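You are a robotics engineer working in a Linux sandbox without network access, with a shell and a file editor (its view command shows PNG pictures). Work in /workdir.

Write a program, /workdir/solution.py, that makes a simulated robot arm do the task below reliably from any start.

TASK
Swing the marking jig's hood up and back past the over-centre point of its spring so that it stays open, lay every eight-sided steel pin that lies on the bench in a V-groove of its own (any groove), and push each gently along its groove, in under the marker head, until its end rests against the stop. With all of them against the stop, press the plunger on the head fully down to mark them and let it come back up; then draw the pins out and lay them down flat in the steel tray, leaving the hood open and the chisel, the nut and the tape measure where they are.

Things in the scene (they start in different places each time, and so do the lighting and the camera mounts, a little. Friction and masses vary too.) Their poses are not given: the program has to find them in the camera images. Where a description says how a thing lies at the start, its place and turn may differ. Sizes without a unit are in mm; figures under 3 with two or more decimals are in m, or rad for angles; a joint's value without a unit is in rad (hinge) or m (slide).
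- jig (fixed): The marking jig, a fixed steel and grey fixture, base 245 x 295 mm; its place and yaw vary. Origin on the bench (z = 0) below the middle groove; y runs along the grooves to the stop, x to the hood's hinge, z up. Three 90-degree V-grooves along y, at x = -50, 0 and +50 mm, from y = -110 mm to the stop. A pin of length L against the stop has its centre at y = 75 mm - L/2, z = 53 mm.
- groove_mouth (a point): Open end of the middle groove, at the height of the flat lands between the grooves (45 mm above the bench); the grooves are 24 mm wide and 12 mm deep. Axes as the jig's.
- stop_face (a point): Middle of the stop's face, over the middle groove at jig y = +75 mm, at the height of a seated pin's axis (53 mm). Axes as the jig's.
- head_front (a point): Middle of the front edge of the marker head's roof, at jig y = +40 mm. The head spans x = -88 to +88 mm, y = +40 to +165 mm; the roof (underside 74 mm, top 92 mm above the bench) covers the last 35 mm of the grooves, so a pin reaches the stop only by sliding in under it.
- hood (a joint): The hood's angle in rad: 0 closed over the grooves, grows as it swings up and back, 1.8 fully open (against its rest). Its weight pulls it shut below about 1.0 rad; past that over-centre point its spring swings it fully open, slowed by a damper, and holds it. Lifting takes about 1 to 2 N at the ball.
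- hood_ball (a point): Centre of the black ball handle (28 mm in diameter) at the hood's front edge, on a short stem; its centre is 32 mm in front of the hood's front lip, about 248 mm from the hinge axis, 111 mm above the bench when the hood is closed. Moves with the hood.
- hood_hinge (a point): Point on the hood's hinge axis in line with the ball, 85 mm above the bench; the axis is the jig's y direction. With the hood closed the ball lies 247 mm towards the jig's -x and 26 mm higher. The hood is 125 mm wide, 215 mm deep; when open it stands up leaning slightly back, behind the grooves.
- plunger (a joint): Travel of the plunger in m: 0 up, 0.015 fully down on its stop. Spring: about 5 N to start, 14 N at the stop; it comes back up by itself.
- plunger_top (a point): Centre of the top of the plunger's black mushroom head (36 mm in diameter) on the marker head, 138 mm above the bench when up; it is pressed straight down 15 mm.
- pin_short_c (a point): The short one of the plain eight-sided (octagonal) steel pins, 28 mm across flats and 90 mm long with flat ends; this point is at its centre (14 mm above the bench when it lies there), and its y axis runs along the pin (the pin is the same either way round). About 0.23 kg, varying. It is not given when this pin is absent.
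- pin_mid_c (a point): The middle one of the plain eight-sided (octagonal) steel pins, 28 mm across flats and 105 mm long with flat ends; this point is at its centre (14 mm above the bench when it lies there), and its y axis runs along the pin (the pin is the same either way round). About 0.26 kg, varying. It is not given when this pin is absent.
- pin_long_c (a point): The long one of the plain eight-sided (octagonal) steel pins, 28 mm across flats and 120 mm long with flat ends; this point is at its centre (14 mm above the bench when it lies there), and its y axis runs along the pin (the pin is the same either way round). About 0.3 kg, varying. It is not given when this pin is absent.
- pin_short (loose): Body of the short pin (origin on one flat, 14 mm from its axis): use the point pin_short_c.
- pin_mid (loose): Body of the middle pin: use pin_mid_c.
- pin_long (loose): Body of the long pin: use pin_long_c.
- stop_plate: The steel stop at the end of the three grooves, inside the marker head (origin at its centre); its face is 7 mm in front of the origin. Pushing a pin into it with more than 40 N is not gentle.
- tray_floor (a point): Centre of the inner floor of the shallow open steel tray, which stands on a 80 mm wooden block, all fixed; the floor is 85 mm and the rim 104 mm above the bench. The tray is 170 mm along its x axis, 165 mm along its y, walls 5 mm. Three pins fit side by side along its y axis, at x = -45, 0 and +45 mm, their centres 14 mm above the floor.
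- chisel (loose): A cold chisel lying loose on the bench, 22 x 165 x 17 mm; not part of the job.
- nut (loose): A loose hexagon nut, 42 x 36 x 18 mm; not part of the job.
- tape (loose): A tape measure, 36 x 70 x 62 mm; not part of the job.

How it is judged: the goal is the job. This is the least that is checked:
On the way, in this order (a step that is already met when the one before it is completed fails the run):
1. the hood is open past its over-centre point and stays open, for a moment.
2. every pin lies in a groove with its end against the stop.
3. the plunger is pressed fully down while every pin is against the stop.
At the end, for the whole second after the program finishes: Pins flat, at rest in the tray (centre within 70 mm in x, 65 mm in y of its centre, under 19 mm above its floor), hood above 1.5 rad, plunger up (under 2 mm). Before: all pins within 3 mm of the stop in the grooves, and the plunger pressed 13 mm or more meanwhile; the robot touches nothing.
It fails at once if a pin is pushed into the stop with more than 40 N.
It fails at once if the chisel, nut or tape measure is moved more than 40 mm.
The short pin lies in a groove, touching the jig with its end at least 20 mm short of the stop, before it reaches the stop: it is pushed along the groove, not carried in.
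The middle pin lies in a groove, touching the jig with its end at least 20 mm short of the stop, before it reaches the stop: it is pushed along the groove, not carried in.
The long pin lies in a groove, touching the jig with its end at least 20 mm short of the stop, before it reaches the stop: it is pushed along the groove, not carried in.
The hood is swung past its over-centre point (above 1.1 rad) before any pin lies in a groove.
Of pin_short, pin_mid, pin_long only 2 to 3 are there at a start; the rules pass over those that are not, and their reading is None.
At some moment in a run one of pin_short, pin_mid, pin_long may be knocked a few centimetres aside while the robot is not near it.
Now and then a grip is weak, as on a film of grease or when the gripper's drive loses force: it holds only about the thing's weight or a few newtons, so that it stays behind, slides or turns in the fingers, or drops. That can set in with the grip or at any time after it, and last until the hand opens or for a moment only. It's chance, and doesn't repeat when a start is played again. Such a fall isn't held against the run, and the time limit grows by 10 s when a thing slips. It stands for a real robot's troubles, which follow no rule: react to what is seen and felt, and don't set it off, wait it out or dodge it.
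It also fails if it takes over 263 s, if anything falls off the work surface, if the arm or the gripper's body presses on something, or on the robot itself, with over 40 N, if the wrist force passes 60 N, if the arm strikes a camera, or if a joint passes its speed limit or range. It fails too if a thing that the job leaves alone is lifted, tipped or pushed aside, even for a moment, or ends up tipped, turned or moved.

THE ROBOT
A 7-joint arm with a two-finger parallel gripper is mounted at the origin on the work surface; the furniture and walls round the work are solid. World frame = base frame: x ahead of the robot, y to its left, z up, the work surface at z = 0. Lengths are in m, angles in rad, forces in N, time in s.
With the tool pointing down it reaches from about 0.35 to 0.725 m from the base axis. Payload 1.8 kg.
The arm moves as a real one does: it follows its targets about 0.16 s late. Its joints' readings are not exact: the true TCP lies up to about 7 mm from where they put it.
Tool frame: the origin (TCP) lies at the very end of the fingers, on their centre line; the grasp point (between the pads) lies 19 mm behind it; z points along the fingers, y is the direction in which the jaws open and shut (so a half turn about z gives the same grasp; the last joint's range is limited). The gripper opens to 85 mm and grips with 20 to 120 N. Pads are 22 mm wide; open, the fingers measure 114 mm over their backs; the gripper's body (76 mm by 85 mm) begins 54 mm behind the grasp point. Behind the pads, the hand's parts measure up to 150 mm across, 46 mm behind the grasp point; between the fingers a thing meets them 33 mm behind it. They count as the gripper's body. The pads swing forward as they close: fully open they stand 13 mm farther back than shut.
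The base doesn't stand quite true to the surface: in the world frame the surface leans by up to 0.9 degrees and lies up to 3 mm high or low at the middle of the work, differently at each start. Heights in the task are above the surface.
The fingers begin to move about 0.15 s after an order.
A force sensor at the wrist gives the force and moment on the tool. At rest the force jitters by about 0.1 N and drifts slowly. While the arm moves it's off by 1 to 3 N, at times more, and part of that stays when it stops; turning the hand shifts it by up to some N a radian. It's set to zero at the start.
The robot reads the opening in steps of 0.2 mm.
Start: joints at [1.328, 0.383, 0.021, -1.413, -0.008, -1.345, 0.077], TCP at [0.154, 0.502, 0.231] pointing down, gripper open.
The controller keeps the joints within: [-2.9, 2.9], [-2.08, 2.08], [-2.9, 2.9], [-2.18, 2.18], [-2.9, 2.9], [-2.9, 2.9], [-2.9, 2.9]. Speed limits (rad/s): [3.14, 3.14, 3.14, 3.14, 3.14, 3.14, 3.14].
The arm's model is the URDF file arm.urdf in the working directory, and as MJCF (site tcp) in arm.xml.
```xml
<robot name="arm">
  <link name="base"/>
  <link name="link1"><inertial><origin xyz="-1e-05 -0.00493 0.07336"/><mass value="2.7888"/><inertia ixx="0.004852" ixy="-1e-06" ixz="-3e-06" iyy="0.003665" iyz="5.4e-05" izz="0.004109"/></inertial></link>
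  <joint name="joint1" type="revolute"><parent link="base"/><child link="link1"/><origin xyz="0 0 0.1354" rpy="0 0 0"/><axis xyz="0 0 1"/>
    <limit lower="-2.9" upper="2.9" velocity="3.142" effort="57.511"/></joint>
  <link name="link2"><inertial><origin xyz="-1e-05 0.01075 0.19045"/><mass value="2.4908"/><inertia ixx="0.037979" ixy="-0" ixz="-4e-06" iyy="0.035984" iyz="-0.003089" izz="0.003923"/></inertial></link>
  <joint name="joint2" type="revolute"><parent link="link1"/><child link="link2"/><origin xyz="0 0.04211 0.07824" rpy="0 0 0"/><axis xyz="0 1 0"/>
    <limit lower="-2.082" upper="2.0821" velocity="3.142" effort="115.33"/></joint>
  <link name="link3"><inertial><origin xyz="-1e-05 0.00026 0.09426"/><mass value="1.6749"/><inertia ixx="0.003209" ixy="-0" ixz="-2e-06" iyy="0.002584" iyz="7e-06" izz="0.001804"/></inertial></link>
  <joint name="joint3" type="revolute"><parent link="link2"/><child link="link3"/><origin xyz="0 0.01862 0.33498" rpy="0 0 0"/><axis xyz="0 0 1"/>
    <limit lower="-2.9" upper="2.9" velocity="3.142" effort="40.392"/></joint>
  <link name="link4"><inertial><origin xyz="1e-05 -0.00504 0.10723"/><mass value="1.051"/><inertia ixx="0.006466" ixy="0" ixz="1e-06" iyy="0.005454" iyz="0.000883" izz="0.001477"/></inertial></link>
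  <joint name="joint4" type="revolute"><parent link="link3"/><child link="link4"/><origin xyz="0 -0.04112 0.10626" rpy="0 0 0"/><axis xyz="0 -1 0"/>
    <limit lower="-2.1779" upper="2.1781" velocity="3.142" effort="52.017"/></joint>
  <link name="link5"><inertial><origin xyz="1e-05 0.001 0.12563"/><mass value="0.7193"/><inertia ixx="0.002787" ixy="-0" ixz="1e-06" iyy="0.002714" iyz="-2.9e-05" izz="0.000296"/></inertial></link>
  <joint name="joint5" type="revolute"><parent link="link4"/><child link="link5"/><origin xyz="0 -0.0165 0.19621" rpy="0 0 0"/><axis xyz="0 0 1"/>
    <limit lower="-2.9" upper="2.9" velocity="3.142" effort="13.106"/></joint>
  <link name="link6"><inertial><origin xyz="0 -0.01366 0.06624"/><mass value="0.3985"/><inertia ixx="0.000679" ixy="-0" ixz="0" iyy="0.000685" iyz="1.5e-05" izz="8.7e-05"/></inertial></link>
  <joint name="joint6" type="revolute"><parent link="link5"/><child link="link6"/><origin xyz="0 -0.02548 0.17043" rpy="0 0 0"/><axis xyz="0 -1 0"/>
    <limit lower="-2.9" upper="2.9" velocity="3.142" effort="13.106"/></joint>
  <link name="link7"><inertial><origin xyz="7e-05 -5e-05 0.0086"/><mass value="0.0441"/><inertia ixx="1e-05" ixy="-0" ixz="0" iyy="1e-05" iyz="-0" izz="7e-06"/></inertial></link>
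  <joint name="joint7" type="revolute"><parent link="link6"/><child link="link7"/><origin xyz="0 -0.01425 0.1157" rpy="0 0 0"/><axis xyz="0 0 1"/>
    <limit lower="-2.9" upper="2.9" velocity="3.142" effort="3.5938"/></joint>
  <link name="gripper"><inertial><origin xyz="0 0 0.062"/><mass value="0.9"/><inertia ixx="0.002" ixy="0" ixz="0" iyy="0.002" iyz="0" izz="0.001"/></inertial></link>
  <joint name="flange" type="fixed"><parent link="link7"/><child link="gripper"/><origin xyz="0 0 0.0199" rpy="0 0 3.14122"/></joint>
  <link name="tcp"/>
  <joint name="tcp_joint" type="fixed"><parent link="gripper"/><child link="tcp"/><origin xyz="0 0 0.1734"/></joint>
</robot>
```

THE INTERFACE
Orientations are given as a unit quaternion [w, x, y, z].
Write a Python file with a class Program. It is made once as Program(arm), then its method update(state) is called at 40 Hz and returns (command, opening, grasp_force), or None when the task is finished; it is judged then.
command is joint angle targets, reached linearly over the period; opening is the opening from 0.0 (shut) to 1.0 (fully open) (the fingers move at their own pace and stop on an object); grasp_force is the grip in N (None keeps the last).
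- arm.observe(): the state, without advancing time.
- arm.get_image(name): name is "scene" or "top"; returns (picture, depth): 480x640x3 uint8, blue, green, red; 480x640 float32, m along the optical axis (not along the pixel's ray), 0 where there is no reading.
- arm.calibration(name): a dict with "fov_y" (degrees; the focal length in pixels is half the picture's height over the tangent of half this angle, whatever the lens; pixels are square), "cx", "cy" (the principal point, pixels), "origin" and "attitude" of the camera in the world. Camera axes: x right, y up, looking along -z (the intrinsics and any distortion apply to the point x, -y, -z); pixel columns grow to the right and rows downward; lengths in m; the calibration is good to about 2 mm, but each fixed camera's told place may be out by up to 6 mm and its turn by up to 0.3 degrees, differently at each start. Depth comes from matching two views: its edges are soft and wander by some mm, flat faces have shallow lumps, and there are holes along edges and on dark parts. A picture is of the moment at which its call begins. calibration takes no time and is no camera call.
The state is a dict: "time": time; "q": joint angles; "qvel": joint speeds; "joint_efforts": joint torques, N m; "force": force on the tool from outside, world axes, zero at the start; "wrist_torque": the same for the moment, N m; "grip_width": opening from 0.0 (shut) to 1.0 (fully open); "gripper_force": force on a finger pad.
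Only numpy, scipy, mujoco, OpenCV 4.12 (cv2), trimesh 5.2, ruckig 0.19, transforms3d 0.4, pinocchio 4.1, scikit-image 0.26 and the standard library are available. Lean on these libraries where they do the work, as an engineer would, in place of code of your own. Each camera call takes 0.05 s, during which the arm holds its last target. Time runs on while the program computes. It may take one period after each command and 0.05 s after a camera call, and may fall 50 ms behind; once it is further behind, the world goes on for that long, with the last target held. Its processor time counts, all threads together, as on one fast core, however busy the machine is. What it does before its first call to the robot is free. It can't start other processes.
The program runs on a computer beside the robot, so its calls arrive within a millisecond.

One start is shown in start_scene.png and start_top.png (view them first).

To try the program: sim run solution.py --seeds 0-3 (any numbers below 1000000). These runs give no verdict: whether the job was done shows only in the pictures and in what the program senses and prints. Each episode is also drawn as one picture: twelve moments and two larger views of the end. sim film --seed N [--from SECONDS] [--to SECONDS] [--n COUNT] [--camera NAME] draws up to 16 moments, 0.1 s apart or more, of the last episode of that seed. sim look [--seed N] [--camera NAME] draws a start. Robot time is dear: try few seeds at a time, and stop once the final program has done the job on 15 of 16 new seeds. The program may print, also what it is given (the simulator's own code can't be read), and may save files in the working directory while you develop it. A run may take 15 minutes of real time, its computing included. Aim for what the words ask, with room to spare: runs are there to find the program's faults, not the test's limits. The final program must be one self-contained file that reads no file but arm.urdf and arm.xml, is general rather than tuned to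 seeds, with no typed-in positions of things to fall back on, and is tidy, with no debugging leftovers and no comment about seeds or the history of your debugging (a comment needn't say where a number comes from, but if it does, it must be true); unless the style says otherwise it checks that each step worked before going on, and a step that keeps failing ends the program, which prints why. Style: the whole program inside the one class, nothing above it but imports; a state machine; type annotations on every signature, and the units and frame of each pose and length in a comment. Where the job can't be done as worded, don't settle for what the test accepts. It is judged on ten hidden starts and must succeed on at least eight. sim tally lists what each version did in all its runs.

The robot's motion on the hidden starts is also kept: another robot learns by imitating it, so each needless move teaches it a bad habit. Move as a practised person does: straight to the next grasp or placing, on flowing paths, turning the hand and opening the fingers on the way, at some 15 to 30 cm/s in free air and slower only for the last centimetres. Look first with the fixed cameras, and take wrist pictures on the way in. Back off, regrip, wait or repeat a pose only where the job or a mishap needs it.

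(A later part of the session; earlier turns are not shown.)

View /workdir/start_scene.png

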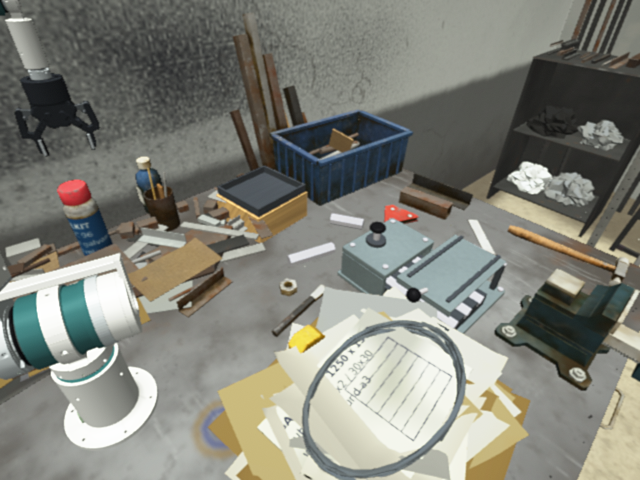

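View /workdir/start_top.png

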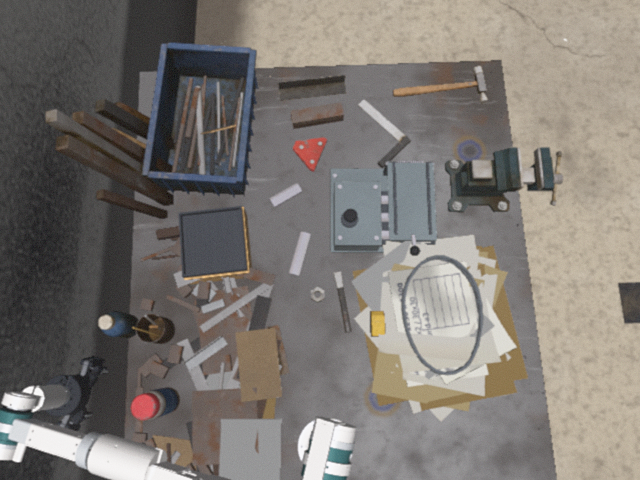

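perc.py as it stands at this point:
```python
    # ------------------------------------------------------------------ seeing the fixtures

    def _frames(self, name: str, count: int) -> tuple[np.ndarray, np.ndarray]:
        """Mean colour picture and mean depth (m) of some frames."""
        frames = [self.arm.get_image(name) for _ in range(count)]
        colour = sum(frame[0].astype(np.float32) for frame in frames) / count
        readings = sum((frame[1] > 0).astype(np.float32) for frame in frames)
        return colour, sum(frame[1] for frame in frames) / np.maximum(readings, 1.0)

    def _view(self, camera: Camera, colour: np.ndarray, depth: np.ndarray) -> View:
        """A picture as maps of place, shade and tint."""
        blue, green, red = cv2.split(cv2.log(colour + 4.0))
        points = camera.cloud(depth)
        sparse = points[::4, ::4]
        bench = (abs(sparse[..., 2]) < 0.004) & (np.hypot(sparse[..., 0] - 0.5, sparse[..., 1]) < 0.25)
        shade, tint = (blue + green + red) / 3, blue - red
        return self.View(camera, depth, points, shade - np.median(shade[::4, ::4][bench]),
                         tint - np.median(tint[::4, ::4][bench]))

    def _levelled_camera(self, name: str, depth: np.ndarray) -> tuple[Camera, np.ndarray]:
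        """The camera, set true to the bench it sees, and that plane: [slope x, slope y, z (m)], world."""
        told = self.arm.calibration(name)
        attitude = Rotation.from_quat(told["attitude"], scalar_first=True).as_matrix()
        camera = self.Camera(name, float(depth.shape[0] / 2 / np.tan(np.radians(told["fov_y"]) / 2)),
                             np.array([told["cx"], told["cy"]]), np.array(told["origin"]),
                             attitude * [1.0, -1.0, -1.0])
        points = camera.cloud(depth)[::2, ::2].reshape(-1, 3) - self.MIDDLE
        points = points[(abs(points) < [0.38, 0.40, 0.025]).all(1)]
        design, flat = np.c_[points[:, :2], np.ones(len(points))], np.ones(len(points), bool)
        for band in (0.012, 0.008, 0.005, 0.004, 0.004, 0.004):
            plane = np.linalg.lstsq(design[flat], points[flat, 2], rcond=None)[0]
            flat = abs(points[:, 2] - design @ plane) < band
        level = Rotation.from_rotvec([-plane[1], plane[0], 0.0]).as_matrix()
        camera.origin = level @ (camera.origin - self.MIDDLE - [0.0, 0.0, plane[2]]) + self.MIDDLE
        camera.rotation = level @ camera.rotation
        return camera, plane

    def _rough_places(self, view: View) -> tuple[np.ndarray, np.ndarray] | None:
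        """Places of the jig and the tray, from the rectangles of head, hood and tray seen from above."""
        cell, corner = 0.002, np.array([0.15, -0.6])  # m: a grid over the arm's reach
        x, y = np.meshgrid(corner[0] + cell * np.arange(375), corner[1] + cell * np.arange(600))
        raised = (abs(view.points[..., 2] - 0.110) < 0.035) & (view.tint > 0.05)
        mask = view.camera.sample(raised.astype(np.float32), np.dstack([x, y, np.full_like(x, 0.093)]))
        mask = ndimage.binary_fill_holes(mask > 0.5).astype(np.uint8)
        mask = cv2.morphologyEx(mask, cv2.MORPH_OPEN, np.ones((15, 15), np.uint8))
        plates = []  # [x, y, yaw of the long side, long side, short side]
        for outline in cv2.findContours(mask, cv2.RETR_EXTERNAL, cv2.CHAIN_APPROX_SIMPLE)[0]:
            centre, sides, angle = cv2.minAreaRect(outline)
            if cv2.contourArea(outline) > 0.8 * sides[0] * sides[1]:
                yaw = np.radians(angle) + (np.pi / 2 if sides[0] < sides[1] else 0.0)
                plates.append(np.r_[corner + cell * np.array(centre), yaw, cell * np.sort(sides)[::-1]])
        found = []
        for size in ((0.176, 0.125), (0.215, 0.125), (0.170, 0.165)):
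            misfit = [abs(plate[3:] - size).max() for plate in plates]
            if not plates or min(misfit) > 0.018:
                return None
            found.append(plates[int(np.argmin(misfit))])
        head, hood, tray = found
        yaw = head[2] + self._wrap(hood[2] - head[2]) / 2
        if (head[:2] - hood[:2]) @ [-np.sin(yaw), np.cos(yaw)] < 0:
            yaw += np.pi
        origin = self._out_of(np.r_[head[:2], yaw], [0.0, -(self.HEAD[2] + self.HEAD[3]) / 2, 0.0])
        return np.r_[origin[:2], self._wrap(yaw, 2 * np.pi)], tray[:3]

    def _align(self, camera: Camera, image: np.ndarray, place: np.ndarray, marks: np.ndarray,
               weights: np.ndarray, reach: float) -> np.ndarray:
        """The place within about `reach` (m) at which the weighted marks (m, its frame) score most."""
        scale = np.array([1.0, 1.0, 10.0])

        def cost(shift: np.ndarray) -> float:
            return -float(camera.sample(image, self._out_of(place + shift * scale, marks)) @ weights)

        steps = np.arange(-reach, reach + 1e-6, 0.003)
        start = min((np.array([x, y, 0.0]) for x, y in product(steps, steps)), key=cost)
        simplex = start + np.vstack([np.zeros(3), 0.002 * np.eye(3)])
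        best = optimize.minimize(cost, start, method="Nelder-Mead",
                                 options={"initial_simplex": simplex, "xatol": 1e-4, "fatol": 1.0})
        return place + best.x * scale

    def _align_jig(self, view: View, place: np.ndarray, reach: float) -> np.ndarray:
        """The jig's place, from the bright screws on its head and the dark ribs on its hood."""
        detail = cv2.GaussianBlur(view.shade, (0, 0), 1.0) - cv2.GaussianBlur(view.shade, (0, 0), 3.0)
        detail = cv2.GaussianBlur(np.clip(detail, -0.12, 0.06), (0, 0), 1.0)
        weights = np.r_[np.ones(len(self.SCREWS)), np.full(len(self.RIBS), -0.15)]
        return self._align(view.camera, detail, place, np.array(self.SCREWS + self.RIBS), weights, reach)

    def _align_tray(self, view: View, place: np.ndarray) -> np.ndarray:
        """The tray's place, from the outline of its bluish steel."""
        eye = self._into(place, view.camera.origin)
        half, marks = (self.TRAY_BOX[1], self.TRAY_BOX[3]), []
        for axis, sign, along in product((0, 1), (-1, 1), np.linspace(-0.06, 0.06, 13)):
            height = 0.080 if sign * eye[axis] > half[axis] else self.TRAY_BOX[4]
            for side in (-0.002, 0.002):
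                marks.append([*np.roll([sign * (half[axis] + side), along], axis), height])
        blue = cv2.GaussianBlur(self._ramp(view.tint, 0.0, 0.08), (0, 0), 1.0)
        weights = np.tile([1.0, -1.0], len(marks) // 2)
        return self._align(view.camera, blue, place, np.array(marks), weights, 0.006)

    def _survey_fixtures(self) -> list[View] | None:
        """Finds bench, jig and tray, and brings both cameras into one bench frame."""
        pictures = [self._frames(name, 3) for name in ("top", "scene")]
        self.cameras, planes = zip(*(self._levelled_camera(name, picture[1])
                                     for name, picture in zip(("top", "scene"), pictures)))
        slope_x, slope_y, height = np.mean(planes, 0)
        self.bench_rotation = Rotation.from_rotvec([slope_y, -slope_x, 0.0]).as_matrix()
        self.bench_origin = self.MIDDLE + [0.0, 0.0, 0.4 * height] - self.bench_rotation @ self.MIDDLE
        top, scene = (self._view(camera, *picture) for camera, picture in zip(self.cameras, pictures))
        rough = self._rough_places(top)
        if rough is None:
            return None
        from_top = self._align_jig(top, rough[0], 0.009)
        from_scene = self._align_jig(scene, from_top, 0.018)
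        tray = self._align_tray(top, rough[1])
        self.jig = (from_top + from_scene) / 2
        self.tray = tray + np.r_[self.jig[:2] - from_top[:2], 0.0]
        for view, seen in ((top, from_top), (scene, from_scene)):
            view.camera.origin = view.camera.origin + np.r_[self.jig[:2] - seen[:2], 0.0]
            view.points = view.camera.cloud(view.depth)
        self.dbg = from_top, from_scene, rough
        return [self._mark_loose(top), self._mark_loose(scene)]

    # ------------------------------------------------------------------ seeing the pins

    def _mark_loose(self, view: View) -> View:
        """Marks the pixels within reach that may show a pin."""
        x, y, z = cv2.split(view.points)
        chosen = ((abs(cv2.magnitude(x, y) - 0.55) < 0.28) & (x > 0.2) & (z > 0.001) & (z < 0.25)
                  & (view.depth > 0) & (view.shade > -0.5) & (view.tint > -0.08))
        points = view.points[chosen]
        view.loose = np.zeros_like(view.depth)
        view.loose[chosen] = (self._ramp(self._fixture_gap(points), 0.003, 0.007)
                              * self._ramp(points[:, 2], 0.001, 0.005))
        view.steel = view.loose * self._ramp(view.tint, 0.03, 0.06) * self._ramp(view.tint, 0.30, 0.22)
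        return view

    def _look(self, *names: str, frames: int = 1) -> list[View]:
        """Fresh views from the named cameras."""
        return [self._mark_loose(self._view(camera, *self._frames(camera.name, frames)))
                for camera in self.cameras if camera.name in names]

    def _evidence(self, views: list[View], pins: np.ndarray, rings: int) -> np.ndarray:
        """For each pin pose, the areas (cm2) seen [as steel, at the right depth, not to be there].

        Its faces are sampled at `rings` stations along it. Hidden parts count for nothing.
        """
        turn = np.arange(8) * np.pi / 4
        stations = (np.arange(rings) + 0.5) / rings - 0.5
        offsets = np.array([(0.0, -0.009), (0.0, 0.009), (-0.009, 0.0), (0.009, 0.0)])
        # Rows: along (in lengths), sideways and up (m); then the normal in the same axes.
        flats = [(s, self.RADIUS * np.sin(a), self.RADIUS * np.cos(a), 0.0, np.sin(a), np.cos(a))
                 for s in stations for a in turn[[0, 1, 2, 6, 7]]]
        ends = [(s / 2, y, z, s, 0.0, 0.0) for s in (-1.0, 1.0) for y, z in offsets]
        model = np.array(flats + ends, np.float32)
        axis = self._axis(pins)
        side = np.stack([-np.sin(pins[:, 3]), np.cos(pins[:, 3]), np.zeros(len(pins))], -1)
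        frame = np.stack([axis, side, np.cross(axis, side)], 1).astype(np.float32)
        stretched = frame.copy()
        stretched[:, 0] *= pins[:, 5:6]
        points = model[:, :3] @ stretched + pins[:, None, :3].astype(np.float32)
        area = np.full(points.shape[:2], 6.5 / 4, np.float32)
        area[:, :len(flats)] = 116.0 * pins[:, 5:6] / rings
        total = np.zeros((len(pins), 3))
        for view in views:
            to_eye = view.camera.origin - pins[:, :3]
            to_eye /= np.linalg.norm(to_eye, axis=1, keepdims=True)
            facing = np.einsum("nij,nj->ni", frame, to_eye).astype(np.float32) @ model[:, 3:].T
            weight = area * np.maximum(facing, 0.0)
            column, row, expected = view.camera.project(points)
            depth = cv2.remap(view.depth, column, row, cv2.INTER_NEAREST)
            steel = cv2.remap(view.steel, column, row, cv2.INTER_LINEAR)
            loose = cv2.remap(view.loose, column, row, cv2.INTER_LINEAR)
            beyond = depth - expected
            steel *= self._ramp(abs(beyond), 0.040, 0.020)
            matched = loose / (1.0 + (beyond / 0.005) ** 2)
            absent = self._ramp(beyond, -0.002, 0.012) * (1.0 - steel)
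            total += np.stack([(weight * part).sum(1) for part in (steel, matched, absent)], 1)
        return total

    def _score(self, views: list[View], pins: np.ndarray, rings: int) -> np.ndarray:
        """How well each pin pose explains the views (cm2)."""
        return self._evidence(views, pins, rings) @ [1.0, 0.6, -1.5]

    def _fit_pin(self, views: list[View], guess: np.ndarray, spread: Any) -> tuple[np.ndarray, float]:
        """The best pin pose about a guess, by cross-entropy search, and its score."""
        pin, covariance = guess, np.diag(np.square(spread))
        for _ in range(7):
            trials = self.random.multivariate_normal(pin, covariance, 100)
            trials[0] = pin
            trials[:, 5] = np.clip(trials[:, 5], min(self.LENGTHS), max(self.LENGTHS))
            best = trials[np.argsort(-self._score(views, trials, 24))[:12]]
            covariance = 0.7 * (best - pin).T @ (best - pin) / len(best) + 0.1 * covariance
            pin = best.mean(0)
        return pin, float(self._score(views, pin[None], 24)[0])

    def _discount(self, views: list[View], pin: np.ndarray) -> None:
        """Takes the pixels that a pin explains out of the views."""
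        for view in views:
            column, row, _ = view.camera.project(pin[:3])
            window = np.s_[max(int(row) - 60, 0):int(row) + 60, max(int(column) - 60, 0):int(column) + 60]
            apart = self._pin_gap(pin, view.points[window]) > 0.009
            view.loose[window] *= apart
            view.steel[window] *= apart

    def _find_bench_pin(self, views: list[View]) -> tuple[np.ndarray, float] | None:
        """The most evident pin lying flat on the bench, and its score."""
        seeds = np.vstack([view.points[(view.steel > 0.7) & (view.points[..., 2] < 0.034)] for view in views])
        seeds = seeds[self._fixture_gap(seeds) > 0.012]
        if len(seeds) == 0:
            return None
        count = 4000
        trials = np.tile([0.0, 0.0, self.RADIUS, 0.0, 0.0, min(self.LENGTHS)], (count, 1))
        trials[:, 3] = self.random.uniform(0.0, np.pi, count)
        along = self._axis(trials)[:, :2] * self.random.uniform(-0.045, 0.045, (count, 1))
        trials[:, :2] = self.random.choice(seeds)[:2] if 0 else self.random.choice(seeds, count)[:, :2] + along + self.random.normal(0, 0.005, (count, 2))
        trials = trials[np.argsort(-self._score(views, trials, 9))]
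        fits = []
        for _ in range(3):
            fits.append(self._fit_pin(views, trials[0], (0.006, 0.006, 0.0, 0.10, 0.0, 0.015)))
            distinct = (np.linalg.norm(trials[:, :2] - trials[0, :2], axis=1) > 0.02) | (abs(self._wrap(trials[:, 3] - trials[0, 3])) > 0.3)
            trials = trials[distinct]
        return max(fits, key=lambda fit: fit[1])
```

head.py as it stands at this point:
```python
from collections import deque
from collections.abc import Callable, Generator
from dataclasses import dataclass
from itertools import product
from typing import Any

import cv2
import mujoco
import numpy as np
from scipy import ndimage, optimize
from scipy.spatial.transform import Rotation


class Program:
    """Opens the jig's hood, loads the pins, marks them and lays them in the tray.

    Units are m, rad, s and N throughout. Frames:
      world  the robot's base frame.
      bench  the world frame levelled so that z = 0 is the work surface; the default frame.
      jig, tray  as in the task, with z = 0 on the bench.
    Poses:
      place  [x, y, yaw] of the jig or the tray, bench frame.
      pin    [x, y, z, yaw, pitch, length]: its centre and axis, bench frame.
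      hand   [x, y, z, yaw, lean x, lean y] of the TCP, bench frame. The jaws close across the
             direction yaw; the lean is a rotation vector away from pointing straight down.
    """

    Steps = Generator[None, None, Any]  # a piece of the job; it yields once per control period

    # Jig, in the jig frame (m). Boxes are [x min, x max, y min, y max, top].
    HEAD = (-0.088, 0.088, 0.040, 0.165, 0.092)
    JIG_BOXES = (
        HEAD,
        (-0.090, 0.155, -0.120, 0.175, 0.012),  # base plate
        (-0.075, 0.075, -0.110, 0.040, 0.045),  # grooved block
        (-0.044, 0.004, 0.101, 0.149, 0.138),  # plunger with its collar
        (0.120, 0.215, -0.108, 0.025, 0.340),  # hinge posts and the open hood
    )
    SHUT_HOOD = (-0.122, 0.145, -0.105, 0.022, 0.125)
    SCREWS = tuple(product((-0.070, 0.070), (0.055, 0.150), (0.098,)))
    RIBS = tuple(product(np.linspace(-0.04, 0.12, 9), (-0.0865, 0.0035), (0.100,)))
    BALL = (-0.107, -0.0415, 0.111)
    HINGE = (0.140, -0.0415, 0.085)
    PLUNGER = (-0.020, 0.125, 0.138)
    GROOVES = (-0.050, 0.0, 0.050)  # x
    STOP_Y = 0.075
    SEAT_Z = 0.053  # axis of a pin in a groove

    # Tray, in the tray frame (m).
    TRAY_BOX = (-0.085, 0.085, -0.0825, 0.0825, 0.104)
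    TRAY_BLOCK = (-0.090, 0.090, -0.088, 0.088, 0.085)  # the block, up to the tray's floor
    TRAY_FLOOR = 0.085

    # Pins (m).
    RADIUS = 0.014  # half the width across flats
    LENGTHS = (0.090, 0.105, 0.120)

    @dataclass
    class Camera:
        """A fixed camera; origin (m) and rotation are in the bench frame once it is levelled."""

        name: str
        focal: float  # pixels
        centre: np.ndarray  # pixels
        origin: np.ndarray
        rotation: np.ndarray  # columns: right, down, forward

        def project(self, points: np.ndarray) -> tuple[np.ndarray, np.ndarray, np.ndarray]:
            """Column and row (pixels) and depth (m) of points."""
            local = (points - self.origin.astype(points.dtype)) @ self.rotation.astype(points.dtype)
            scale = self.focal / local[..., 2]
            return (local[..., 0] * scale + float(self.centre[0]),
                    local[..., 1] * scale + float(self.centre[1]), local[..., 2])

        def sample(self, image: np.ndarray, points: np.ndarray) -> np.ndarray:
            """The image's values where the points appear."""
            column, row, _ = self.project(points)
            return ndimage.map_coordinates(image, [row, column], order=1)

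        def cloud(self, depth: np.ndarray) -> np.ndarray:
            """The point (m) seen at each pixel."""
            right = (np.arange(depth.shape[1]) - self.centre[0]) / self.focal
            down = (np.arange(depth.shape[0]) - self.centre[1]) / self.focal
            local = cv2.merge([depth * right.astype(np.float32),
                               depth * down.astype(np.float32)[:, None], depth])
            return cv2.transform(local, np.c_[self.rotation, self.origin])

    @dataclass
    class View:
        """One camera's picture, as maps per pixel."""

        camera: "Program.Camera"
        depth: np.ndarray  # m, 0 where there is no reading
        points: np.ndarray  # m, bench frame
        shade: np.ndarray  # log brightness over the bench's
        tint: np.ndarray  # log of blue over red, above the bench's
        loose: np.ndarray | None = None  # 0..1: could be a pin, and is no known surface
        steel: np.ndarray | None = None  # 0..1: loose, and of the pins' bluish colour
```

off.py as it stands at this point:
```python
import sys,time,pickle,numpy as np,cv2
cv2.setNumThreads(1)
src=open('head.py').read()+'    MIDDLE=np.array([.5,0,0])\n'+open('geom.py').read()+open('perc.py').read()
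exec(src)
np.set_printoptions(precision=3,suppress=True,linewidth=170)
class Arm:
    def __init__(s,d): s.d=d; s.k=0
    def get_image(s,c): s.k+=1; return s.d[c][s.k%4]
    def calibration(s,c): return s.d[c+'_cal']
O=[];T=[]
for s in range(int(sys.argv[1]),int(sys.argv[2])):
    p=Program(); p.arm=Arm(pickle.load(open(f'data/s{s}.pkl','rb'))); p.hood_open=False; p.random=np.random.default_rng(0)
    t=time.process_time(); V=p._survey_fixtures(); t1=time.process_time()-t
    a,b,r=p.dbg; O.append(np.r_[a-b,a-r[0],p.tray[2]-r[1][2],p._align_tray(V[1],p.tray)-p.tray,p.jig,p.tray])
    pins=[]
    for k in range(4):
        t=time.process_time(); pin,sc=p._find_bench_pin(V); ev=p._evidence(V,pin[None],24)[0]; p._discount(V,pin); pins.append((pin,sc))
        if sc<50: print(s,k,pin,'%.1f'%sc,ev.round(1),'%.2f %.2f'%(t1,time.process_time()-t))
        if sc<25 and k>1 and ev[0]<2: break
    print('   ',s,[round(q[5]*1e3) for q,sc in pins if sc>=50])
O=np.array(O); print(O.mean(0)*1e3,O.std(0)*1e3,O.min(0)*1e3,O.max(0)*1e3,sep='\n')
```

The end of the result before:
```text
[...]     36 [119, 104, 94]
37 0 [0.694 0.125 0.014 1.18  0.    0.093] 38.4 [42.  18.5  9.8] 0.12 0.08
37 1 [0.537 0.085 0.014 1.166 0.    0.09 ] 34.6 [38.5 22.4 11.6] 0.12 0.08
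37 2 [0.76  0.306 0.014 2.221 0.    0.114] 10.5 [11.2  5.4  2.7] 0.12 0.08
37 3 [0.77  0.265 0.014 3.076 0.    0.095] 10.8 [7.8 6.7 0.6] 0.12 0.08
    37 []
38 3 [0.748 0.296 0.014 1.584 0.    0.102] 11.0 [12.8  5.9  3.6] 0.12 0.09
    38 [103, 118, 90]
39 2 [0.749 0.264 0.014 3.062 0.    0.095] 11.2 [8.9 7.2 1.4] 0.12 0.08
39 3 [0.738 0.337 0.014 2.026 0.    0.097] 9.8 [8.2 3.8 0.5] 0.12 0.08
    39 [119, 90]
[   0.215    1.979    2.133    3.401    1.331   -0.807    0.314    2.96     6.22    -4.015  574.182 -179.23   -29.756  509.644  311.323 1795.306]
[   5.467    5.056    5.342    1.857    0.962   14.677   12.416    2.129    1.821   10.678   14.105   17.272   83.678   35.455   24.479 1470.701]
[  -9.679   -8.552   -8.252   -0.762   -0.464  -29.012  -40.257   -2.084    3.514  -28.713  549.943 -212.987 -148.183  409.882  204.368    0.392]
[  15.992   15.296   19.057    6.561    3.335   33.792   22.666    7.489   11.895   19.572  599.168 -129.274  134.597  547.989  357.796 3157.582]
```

```bash
cd /workdir; python - <<'E'
s=open('perc.py').read()
s=s.replace("blue = cv2.GaussianBlur(self._ramp(view.tint, 0.0, 0.08), (0, 0), 1.0)","blue = cv2.GaussianBlur(view.tint * np.exp(view.shade), (0, 0), 0.8)")
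s=s.replace("""self._ramp(view.tint, 0.30, 0.22)
""","""self._ramp(view.tint, 0.30, 0.22)
        view.likely = np.maximum(view.steel, view.loose * self._ramp(view.shade, 0.05, 0.15))
""")
s=s.replace("""            absent = self._ramp(beyond, -0.002, 0.012) * (1.0 - steel)
""","""            absent = self._ramp(beyond, -0.002, 0.012) * (1.0 - likely * self._ramp(beyond, 0.035, 0.020))
""").replace("""            beyond = depth""","""            likely = cv2.remap(view.likely, column, row, cv2.INTER_LINEAR)
            beyond = depth""")
s=s.replace("""    def _find_bench_pin(""",'''    def _discount_tall(self, views: list[View]) -> None:
        """Takes the feet of tall blue things, such as a crate, out of the views."""
        cell, size = 0.005, 400  # m; cells across a grid centred on the robot
        tall = np.zeros((size, size), np.uint8)
        for view in views:
            points = view.points[(abs(view.points[..., 2] - 0.085) < 0.04) & (view.tint > 0.10)]
            tall[tuple(np.clip(points[:, :2] / cell + size / 2, 0, size - 1).astype(int).T)] = 1
        tall = cv2.dilate(tall, np.ones((5, 5), np.uint8))
        for view in views:
            chosen = view.steel > 0
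            cells = (view.points[chosen][:, :2] / cell + size / 2).astype(int)
            view.steel[chosen] *= 1 - tall[tuple(cells.T)]

    def _find_bench_pin(''')
s=s.replace("seeds = seeds[self._fixture_gap(seeds) > 0.012]","seeds = seeds[(self._fixture_gap(seeds) > 0.012) & (np.hypot(*seeds[:, :2].T) < 0.77)]")
s=s.replace("self.random.choice(seeds)[:2] if 0 else ","")
open('perc.py','w').write(s)
s=open('head.py').read()
s=s.replace("bluish colour\n","bluish colour\n        likely: np.ndarray | None = None  # 0..1: loose, and bluish or bright\n")
open('head.py','w').write(s)
s=open('off.py').read()
s=s.replace("    pins=[]\n","    pins=[]; p._discount_tall(V); print(s,(a-b)*1e3) if s==37 else 0\n").replace("t=time.process_time(); pin,sc=p._find_bench_pin(V);","t=time.process_time(); f=p._find_bench_pin(V)\n        if f is None: break\n        pin,sc=f;").replace("sc<50","sc<35").replace("sc>=50","sc>=35")
open('off.py','w').write(s)
E
OMP_NUM_THREADS=1 python off.py 0 40
```

```text
0 2 [ 0.428  0.62   0.014 -0.04   0.     0.118] 9.6 [8.3 2.2 0. ] 0.17 0.09
0 3 [0.365 0.624 0.014 0.009 0.    0.119] 6.7 [6.  1.1 0. ] 0.17 0.09
    0 [108, 120]
1 1 [0.391 0.178 0.014 0.427 0.    0.095] 21.4 [12.4 15.7  0.2] 0.14 0.09
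1 2 [ 0.485  0.62   0.014  0.003 -0.     0.119] 22.5 [14.1 17.   1.2] 0.14 0.09
1 3 [0.262 0.64  0.014 0.58  0.    0.099] 9.4 [7.  4.2 0.1] 0.14 0.09
    1 [120]
2 2 [0.382 0.209 0.014 1.63  0.    0.094] 9.1 [5.4 6.3 0. ] 0.12 0.09
2 3 [ 0.227  0.344  0.014  1.683 -0.     0.116] 3.8 [6.1 3.3 2.9] 0.12 0.09
    2 [104, 93]
3 3 [0.421 0.324 0.014 2.685 0.    0.095] 1.8 [0.5 3.8 0.7] 0.14 0.09
    3 [120, 104, 90]
4 3 [0.724 0.271 0.014 2.218 0.    0.097] 3.4 [3.6 1.6 0.7] 0.13 0.09
    4 [119, 91, 106]
5 2 [ 0.716 -0.415  0.014  0.314  0.     0.091] 0.1 [0.  0.2 0. ] 0.13 0.09
    5 [119, 105]
6 2 [ 0.367  0.205  0.014  1.594 -0.     0.095] 14.1 [9.3 8.1 0.1] 0.12 0.09
6 3 [0.377 0.291 0.014 0.833 0.    0.099] 6.9 [4.3 5.1 0.3] 0.12 0.09
    6 [92, 107]
7 2 [0.357 0.213 0.014 2.847 0.    0.091] 5.6 [4.2 2.7 0.1] 0.12 0.08
7 3 [0.74  0.268 0.014 3.319 0.    0.096] 7.1 [4.6 5.6 0.6] 0.12 0.09
    7 [118, 104]
8 3 [0.245 0.294 0.014 2.085 0.    0.092] 10.5 [11.4  1.7  1.3] 0.12 0.09
    8 [120, 103, 90]
9 3 [0.241 0.307 0.014 2.085 0.    0.103] 7.2 [9.2 2.3 2.2] 0.12 0.09
    9 [107, 120, 94]
10 2 [0.454 0.62  0.014 0.007 0.    0.12 ] 26.4 [17.5 18.5  1.4] 0.13 0.09
10 3 [0.259 0.622 0.014 0.039 0.    0.111] 18.4 [11.3 12.8  0.4] 0.13 0.09
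    10 [120, 93]
11 3 [ 0.474  0.621  0.014 -0.088  0.     0.12 ] 18.6 [15.5  5.8  0.3] 0.11 0.09
    11 [120, 105, 92]
12 2 [0.241 0.303 0.014 2.13  0.    0.094] 8.9 [8.9 1.8 0.7] 0.13 0.10
12 3 [0.733 0.266 0.014 3.144 0.    0.108] 7.7 [4.8 7.  0.9] 0.13 0.09
    12 [106, 93]
13 2 [0.427 0.624 0.014 3.084 0.    0.118] 12.7 [10.8  3.2  0. ] 0.14 0.09
13 3 [0.746 0.268 0.014 0.015 0.    0.093] 5.1 [4.7 3.6 1.2] 0.14 0.09
    13 [107, 93]
14 3 [ 0.496  0.621  0.014 -0.015  0.     0.12 ] 34.6 [23.6 19.5  0.4] 0.13 0.09
    14 [120, 105, 90]
15 2 [0.379 0.294 0.014 0.804 0.    0.093] 4.0 [2.4 2.7 0. ] 0.13 0.09
15 3 [0.229 0.345 0.014 1.526 0.    0.118] 1.0 [3.5 2.7 2.8] 0.13 0.09
    15 [105, 92]
16 3 [0.388 0.296 0.014 1.48  0.    0.114] 3.2 [1.8 2.7 0.1] 0.13 0.11
    16 [106, 120, 90]
17 3 [0.732 0.276 0.014 0.829 0.    0.094] 8.8 [8.9 2.7 1.2] 0.14 0.09
    17 [119, 107, 90]
18 2 [0.422 0.174 0.014 2.102 0.    0.091] 15.9 [ 5.5 17.7  0.1] 0.12 0.08
18 3 [ 0.302 -0.129  0.014  1.052  0.     0.103] 13.1 [ 3.7 16.   0.1] 0.12 0.08
    18 [120, 108]
19 2 [0.744 0.287 0.014 1.159 0.    0.095] 6.9 [7.3 4.3 2. ] 0.12 0.08
19 3 [0.436 0.63  0.014 3.209 0.    0.12 ] 9.4 [7.8 2.7 0. ] 0.12 0.08
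    19 [104, 90]
20 3 [ 0.482  0.609  0.014 -0.007  0.     0.12 ] 29.8 [18.5 23.8  2. ] 0.11 0.08
    20 [120, 92, 108]
21 2 [0.414 0.199 0.014 2.361 0.    0.101] 22.8 [14.7 13.6  0.1] 0.11 0.08
21 3 [0.246 0.301 0.014 2.119 0.    0.09 ] 6.5 [5.8 2.4 0.4] 0.11 0.08
    21 [106, 90]
22 2 [ 0.716 -0.401  0.014  2.347  0.     0.094] 1.9 [4.  1.8 2.1] 0.11 0.08
22 3 [0.236 0.296 0.014 2.018 0.    0.09 ] 6.8 [7.1 1.6 0.9] 0.11 0.08
    22 [120, 90]
23 2 [ 0.445  0.62   0.014 -0.102  0.     0.118] 9.4 [8.7 1.2 0. ] 0.11 0.08
23 3 [0.424 0.621 0.014 2.993 0.    0.111] 9.5 [8.8 1.3 0. ] 0.11 0.08
    23 [106, 120]
24 3 [0.731 0.27  0.014 0.018 0.    0.102] 8.5 [6.5 6.3 1.2] 0.10 0.08
    24 [120, 106, 90]
25 3 [0.736 0.309 0.014 1.33  0.    0.101] 5.1 [5.5 6.3 2.8] 0.11 0.08
    25 [120, 103, 91]
26 2 [0.448 0.627 0.014 3.174 0.    0.12 ] 16.7 [14.8  3.1  0. ] 0.12 0.08
26 3 [0.374 0.628 0.014 3.074 0.    0.107] 11.2 [10.4  1.3  0. ] 0.12 0.08
    26 [107, 91]
27 3 [ 0.664 -0.129  0.014  0.39   0.     0.097] 0.3 [0.  0.5 0. ] 0.10 0.08
    27 [119, 107, 91]
28 3 [ 0.407 -0.115  0.014  1.444  0.     0.098] 27.3 [26.2  3.7  0.7] 0.11 0.08
    28 [120, 91, 107]
29 2 [ 0.411 -0.126  0.014  1.932  0.     0.098] 4.5 [1.5 5.  0. ] 0.11 0.08
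    29 [107, 91]
30 3 [0.439 0.614 0.014 3.167 0.    0.12 ] 30.7 [20.4 21.5  1.7] 0.10 0.08
    30 [119, 105, 90]
31 3 [0.381 0.309 0.014 1.105 0.    0.105] 3.8 [2.8 1.9 0.1] 0.10 0.08
    31 [117, 100, 90]
32 2 [0.376 0.292 0.014 0.88  0.    0.097] 4.7 [3.2 2.6 0. ] 0.11 0.08
32 3 [0.718 0.272 0.014 2.455 0.    0.097] 3.1 [3.  2.  0.7] 0.11 0.08
    32 [105, 120]
33 3 [ 0.39  -0.433  0.014  3.098  0.     0.12 ] 30.2 [25.4  8.1  0. ] 0.11 0.08
    33 [120, 108, 91]
34 2 [0.505 0.459 0.014 0.115 0.    0.095] 1.3 [0.6 1.6 0.1] 0.11 0.08
    34 [115, 101]
35 2 [0.738 0.271 0.014 3.138 0.    0.111] 9.2 [8.  6.9 2. ] 0.11 0.09
35 3 [ 0.39  -0.115  0.014  0.871  0.     0.101] 2.1 [0.  4.2 0.3] 0.11 0.08
    35 [103, 90]
36 3 [ 0.761  0.262  0.014 -0.078  0.     0.092] 5.6 [3.9 6.9 1.6] 0.14 0.08
    36 [119, 104, 95]
37 [15.992  2.31   5.722]
37 1 [0.537 0.086 0.014 1.172 0.    0.091] 34.7 [38.5 22.7 11.6] 0.11 0.08
37 2 [ 0.345 -0.131  0.014  2.816  0.     0.116] 10.0 [ 1.9 13.5  0. ] 0.11 0.08
    37 [93]
38 3 [0.384 0.305 0.014 0.589 0.    0.098] 3.7 [2.1 3.8 0.4] 0.11 0.09
    38 [104, 120, 92]
39 2 [0.734 0.26  0.014 2.665 0.    0.093] 4.1 [3.7 3.  0.9] 0.11 0.08
39 3 [0.424 0.314 0.014 0.356 0.    0.114] 3.9 [1.6 5.  0.5] 0.11 0.08
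    39 [120, 93]
[   0.215    1.979    2.133    3.401    1.331   -0.807   -2.208    1.067    3.776    0.733  574.182 -179.23   -29.756  509.212  311.143 1792.784]
[   5.467    5.056    5.342    1.857    0.962   14.677   11.531    1.979    1.485    6.118   14.105   17.272   83.678   35.404   24.434 1470.603]
[  -9.679   -8.552   -8.252   -0.762   -0.464  -29.012  -44.769   -2.733    1.075  -13.591  549.943 -212.987 -148.183  410.051  204.019   -2.68 ]
[  15.992   15.296   19.057    6.561    3.335   33.792   15.703    5.631    8.778   15.548  599.168 -129.274  134.597  547.792  356.957 3156.507]
```

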